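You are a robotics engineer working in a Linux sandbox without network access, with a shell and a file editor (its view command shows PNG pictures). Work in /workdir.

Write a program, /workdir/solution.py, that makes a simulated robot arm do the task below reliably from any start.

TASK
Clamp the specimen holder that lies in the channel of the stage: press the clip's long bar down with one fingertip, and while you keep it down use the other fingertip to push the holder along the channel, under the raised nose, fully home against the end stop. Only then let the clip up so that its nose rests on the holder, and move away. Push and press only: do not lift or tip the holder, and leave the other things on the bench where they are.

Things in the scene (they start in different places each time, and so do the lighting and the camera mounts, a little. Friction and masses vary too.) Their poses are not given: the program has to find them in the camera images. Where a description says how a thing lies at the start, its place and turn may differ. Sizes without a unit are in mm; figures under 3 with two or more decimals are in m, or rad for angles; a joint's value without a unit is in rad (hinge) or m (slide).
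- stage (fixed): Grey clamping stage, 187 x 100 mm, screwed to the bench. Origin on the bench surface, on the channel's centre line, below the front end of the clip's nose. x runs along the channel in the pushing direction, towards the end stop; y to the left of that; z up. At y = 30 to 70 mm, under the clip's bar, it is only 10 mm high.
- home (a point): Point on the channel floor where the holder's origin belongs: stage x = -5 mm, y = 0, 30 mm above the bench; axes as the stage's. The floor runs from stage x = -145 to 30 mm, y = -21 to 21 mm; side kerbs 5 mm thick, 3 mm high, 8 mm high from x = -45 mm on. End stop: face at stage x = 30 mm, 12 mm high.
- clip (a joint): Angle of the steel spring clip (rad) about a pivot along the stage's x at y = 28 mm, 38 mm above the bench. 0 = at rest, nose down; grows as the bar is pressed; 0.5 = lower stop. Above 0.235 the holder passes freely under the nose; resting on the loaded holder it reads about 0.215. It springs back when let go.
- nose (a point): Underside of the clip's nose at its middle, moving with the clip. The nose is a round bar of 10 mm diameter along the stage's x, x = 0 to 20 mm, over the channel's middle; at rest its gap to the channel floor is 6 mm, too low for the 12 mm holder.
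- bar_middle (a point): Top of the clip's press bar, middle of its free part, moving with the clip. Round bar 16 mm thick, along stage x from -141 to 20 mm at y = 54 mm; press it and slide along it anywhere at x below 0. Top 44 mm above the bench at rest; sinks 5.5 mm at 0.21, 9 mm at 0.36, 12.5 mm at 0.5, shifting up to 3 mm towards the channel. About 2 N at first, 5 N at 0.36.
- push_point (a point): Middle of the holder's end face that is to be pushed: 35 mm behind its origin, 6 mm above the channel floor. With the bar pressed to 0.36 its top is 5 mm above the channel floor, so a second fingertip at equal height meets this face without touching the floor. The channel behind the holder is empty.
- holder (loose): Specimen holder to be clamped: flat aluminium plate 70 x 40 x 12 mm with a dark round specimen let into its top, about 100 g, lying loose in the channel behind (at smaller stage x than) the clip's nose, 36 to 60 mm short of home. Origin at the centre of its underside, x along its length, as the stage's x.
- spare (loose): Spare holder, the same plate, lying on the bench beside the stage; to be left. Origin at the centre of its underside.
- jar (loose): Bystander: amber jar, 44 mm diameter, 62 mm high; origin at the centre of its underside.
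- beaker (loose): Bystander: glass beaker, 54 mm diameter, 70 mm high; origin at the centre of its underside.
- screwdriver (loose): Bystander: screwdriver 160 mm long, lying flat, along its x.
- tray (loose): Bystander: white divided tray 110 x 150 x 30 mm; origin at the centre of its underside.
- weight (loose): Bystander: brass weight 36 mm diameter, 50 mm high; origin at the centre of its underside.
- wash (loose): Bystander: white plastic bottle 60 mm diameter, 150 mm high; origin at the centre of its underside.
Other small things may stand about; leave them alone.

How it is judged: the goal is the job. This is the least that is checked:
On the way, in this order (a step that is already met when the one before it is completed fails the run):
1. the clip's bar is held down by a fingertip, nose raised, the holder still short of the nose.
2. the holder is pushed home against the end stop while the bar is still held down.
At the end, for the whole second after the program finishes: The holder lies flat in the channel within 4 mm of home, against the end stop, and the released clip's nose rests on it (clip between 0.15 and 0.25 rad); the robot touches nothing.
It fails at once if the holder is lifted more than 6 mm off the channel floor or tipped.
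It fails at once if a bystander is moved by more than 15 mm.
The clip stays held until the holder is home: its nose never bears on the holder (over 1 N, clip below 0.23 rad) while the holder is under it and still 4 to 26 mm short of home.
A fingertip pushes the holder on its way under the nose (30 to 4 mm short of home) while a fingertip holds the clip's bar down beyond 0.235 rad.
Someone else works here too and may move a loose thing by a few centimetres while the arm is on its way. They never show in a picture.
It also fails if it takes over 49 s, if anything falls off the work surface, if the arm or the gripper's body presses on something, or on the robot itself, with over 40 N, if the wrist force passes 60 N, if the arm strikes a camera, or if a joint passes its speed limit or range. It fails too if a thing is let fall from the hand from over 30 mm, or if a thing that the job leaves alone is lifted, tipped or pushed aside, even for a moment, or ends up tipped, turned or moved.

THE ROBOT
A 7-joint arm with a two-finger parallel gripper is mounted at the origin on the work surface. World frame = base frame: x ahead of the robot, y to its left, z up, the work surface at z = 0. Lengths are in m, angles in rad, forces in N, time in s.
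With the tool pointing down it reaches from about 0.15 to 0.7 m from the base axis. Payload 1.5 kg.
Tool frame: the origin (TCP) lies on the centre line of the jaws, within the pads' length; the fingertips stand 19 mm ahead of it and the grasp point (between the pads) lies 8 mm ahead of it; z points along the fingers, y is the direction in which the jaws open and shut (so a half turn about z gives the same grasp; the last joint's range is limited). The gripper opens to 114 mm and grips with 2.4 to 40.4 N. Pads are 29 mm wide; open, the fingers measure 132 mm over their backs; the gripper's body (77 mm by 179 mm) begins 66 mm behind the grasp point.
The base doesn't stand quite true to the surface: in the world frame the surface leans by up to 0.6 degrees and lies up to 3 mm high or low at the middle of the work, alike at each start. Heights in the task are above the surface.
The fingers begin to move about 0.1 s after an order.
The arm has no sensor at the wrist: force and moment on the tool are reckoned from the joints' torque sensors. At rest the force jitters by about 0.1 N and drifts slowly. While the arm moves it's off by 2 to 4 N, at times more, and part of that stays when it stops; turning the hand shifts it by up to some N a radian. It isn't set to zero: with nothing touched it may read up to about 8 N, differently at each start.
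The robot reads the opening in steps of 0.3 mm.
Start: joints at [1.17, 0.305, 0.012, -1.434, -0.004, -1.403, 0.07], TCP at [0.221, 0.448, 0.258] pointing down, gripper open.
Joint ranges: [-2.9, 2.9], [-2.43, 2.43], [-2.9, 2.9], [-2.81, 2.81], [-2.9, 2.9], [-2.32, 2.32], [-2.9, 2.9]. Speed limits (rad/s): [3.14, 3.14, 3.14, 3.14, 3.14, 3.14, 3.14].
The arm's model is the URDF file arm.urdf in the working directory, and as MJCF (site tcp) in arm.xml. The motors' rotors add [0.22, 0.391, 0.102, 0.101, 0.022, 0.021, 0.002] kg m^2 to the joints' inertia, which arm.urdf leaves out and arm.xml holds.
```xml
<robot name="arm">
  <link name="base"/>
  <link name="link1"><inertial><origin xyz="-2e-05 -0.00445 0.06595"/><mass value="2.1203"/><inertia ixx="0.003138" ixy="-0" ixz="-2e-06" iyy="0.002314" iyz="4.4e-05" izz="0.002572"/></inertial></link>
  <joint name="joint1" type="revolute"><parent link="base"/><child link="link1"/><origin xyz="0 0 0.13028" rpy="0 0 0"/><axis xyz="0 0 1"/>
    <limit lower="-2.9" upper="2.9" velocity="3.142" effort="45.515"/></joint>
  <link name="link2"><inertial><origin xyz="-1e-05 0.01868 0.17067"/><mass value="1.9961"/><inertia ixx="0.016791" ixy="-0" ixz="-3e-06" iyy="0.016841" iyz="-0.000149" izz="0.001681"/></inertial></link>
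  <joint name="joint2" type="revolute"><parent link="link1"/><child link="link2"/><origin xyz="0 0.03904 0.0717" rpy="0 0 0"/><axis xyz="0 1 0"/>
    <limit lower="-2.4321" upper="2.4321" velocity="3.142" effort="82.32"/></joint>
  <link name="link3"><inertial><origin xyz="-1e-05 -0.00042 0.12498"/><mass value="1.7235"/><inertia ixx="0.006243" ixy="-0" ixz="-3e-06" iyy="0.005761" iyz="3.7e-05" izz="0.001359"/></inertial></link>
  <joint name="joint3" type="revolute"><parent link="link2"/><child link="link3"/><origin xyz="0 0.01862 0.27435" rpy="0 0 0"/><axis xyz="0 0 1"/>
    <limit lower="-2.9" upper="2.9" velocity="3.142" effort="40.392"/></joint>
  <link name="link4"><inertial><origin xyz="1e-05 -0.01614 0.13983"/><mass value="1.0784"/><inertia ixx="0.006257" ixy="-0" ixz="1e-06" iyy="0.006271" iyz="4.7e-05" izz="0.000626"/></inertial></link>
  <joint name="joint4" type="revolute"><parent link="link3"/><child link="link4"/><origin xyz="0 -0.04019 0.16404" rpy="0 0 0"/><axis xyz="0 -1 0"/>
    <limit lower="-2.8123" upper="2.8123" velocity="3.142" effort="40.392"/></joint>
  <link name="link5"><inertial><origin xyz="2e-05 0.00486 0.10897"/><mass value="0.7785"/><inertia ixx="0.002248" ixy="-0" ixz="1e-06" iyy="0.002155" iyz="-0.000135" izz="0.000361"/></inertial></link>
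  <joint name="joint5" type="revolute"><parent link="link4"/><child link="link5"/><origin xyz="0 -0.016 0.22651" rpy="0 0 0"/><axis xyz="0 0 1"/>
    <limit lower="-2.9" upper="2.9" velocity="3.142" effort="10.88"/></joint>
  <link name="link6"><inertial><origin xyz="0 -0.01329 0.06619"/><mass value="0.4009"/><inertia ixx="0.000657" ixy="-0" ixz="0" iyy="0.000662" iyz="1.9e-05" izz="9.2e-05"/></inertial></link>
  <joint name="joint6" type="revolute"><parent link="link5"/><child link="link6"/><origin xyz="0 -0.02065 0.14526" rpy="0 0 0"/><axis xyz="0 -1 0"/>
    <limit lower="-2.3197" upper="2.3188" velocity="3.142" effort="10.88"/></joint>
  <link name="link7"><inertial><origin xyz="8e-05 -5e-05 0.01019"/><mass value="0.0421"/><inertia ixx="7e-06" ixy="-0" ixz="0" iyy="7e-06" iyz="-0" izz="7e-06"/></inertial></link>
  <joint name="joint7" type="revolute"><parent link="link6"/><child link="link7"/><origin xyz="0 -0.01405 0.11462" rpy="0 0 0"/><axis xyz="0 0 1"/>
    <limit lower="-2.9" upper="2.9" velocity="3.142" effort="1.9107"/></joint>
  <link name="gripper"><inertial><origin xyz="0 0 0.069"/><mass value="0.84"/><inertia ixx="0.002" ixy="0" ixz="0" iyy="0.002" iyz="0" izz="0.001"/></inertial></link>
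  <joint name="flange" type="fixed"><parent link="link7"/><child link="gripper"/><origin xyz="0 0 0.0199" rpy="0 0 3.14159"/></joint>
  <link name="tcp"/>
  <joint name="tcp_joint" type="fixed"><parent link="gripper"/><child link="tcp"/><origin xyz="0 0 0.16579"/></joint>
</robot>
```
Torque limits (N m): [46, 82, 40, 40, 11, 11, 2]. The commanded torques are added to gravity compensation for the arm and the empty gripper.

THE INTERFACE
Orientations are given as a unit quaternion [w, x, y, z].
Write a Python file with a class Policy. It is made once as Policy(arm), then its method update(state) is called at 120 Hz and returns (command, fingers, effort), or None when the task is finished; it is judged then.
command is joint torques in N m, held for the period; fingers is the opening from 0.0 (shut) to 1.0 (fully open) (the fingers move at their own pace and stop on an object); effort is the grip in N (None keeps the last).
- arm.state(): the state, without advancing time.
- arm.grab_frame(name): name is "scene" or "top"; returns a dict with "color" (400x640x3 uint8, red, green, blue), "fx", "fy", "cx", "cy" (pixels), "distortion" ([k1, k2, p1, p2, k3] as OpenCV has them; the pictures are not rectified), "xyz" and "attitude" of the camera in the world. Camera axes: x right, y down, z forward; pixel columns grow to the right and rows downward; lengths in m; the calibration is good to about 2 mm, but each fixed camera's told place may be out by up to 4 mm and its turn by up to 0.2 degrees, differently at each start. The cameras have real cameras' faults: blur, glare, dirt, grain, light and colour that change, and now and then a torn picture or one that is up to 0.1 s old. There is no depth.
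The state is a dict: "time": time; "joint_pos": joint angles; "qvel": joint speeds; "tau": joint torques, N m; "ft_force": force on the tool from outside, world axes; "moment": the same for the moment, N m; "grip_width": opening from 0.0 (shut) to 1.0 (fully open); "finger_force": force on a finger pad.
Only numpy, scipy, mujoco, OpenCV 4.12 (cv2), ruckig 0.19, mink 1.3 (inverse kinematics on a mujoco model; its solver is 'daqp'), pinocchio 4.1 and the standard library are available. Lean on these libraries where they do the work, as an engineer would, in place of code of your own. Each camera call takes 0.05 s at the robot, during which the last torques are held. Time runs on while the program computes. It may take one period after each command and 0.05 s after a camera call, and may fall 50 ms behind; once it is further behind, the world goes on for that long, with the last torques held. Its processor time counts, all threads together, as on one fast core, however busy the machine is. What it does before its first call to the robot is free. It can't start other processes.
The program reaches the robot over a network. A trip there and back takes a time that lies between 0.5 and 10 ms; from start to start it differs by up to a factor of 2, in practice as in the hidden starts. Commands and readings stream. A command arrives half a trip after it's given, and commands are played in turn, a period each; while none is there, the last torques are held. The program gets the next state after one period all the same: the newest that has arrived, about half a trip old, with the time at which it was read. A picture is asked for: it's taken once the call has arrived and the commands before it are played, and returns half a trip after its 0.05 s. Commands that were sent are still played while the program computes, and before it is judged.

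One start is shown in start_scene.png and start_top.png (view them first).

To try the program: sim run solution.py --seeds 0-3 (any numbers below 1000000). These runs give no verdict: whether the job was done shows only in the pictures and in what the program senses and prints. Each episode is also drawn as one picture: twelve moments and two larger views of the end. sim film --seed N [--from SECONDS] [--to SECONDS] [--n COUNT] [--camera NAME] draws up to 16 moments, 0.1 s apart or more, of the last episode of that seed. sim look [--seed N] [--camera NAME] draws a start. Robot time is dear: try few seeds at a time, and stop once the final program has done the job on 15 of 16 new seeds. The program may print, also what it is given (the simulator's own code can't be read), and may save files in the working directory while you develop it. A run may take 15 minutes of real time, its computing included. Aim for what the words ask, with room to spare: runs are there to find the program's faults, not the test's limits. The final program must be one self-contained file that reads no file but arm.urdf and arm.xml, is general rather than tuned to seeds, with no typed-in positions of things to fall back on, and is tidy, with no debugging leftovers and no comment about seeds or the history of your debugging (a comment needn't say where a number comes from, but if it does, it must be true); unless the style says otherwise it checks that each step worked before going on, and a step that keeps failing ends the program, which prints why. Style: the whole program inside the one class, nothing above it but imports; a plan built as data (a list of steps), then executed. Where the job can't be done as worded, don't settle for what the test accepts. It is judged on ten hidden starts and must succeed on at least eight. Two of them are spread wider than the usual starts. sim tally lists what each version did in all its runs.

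```bash
cd /workdir; ls -la; cat arm.xml; sim --help; nproc
```

View /workdir/start_scene.png

View /workdir/start_top.png

```text
total 660
drwxr-xr-x  3 agent agent   4096 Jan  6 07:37 .
drwxr-xr-x 23 root  root    4096 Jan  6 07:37 ..
-rw-r--r--  1 agent agent   3461 Jan  1  1970 arm.urdf
-rw-r--r--  1 agent agent   2403 Jan  1  1970 arm.xml
drwxr-xr-x  2 agent agent   4096 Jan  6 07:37 pics
-rw-r--r--  1 agent agent 360393 Jan  1  1970 start_scene.png
-rw-r--r--  1 agent agent 293685 Jan  1  1970 start_top.png
<mujoco model="arm">
  <compiler angle="radian" eulerseq="XYZ"/>
  <worldbody>
    <body name="link1" pos="0 0 0.13028" euler="0 0 0">
      <joint name="joint1" axis="0 0 1" range="-2.9 2.9" armature="0.22"/>
      <inertial pos="-2e-05 -0.00445 0.06595" mass="2.1203" fullinertia="0.003138 0.002314 0.002572 -0 -2e-06 4.4e-05"/>
      <body name="link2" pos="0 0.03904 0.0717" euler="0 0 0">
        <joint name="joint2" axis="0 1 0" range="-2.4321 2.4321" armature="0.391"/>
        <inertial pos="-1e-05 0.01868 0.17067" mass="1.9961" fullinertia="0.016791 0.016841 0.001681 -0 -3e-06 -0.000149"/>
        <body name="link3" pos="0 0.01862 0.27435" euler="0 0 0">
          <joint name="joint3" axis="0 0 1" range="-2.9 2.9" armature="0.102"/>
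          <inertial pos="-1e-05 -0.00042 0.12498" mass="1.7235" fullinertia="0.006243 0.005761 0.001359 -0 -3e-06 3.7e-05"/>
          <body name="link4" pos="0 -0.04019 0.16404" euler="0 0 0">
            <joint name="joint4" axis="0 -1 0" range="-2.8123 2.8123" armature="0.101"/>
            <inertial pos="1e-05 -0.01614 0.13983" mass="1.0784" fullinertia="0.006257 0.006271 0.000626 -0 1e-06 4.7e-05"/>
            <body name="link5" pos="0 -0.016 0.22651" euler="0 0 0">
              <joint name="joint5" axis="0 0 1" range="-2.9 2.9" armature="0.0219"/>
              <inertial pos="2e-05 0.00486 0.10897" mass="0.7785" fullinertia="0.002248 0.002155 0.000361 -0 1e-06 -0.000135"/>
              <body name="link6" pos="0 -0.02065 0.14526" euler="0 0 0">
                <joint name="joint6" axis="0 -1 0" range="-2.3197 2.3188" armature="0.0215"/>
                <inertial pos="0 -0.01329 0.06619" mass="0.4009" fullinertia="0.000657 0.000662 9.2e-05 -0 0 1.9e-05"/>
                <body name="link7" pos="0 -0.01405 0.11462" euler="0 0 0">
                  <joint name="joint7" axis="0 0 1" range="-2.9 2.9" armature="0.00223"/>
                  <inertial pos="8e-05 -5e-05 0.01019" mass="0.0421" fullinertia="7e-06 7e-06 7e-06 -0 0 -0"/>
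                  <body name="gripper" pos="0 0 0.0199" euler="0 0 3.14159">
                    <inertial pos="0 0 0.069" mass="0.84" diaginertia="0.002 0.002 0.001"/>
                    <site name="tcp" pos="0 0 0.16579"/>
                  </body>
                </body>
              </body>
            </body>
          </body>
        </body>
      </body>
    </body>
  </worldbody>
</mujoco>usage: sim [-h] {run,look,film,tally} ...

positional arguments:
  {run,look,film,tally}

options:
  -h, --help            show this help message and exit
4
```

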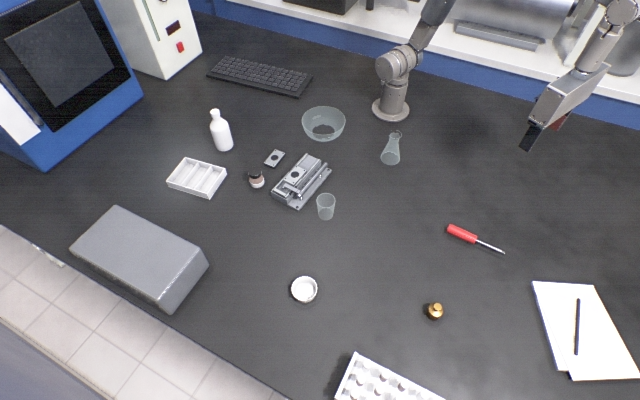

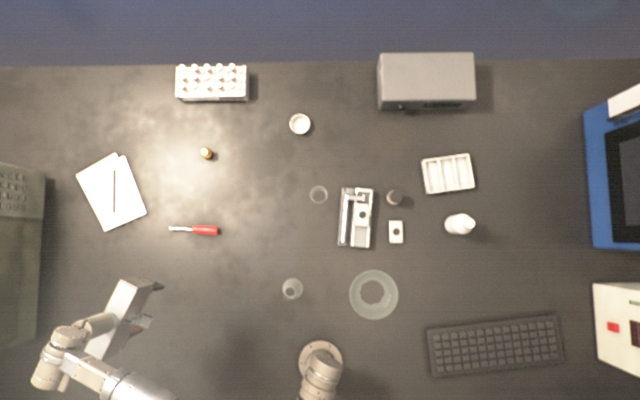

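```bash
cd /workdir; for c in run look film tally; do sim $c --help; done; ls pics; python -c "
import cv2
a=cv2.imread('start_top.png')[170:270,310:420];b=cv2.imread('start_scene.png')[130:230,245:355]
import numpy as np
cv2.imwrite('z.png',np.hstack([cv2.resize(x,None,fx=7,fy=7,interpolation=cv2.INTER_CUBIC) for x in (a,b)]))"; python -c "import matplotlib; print('mpl')"; pip list 2>/dev/null
```

View /workdir/z.png

```text
usage: sim run [-h] [--seeds SEEDS] [--film] program

positional arguments:
  program

options:
  -h, --help     show this help message and exit
  --seeds SEEDS
  --film
usage: sim look [-h] [--seed SEED] [--camera CAMERA]

options:
  -h, --help       show this help message and exit
  --seed SEED
  --camera CAMERA
usage: sim film [-h] [--seed SEED] [--from START] [--to STOP] [--n N]
                [--camera CAMERA]

options:
  -h, --help       show this help message and exit
  --seed SEED
  --from START
  --to STOP
  --n N
  --camera CAMERA
usage: sim tally [-h] [program]

positional arguments:
  program

options:
  -h, --help  show this help message and exit
Traceback (most recent call last):
  File "<string>", line 1, in <module>
    import matplotlib; print('mpl')
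    ^^^^^^^^^^^^^^^^^
ModuleNotFoundError: No module named 'matplotlib'
```

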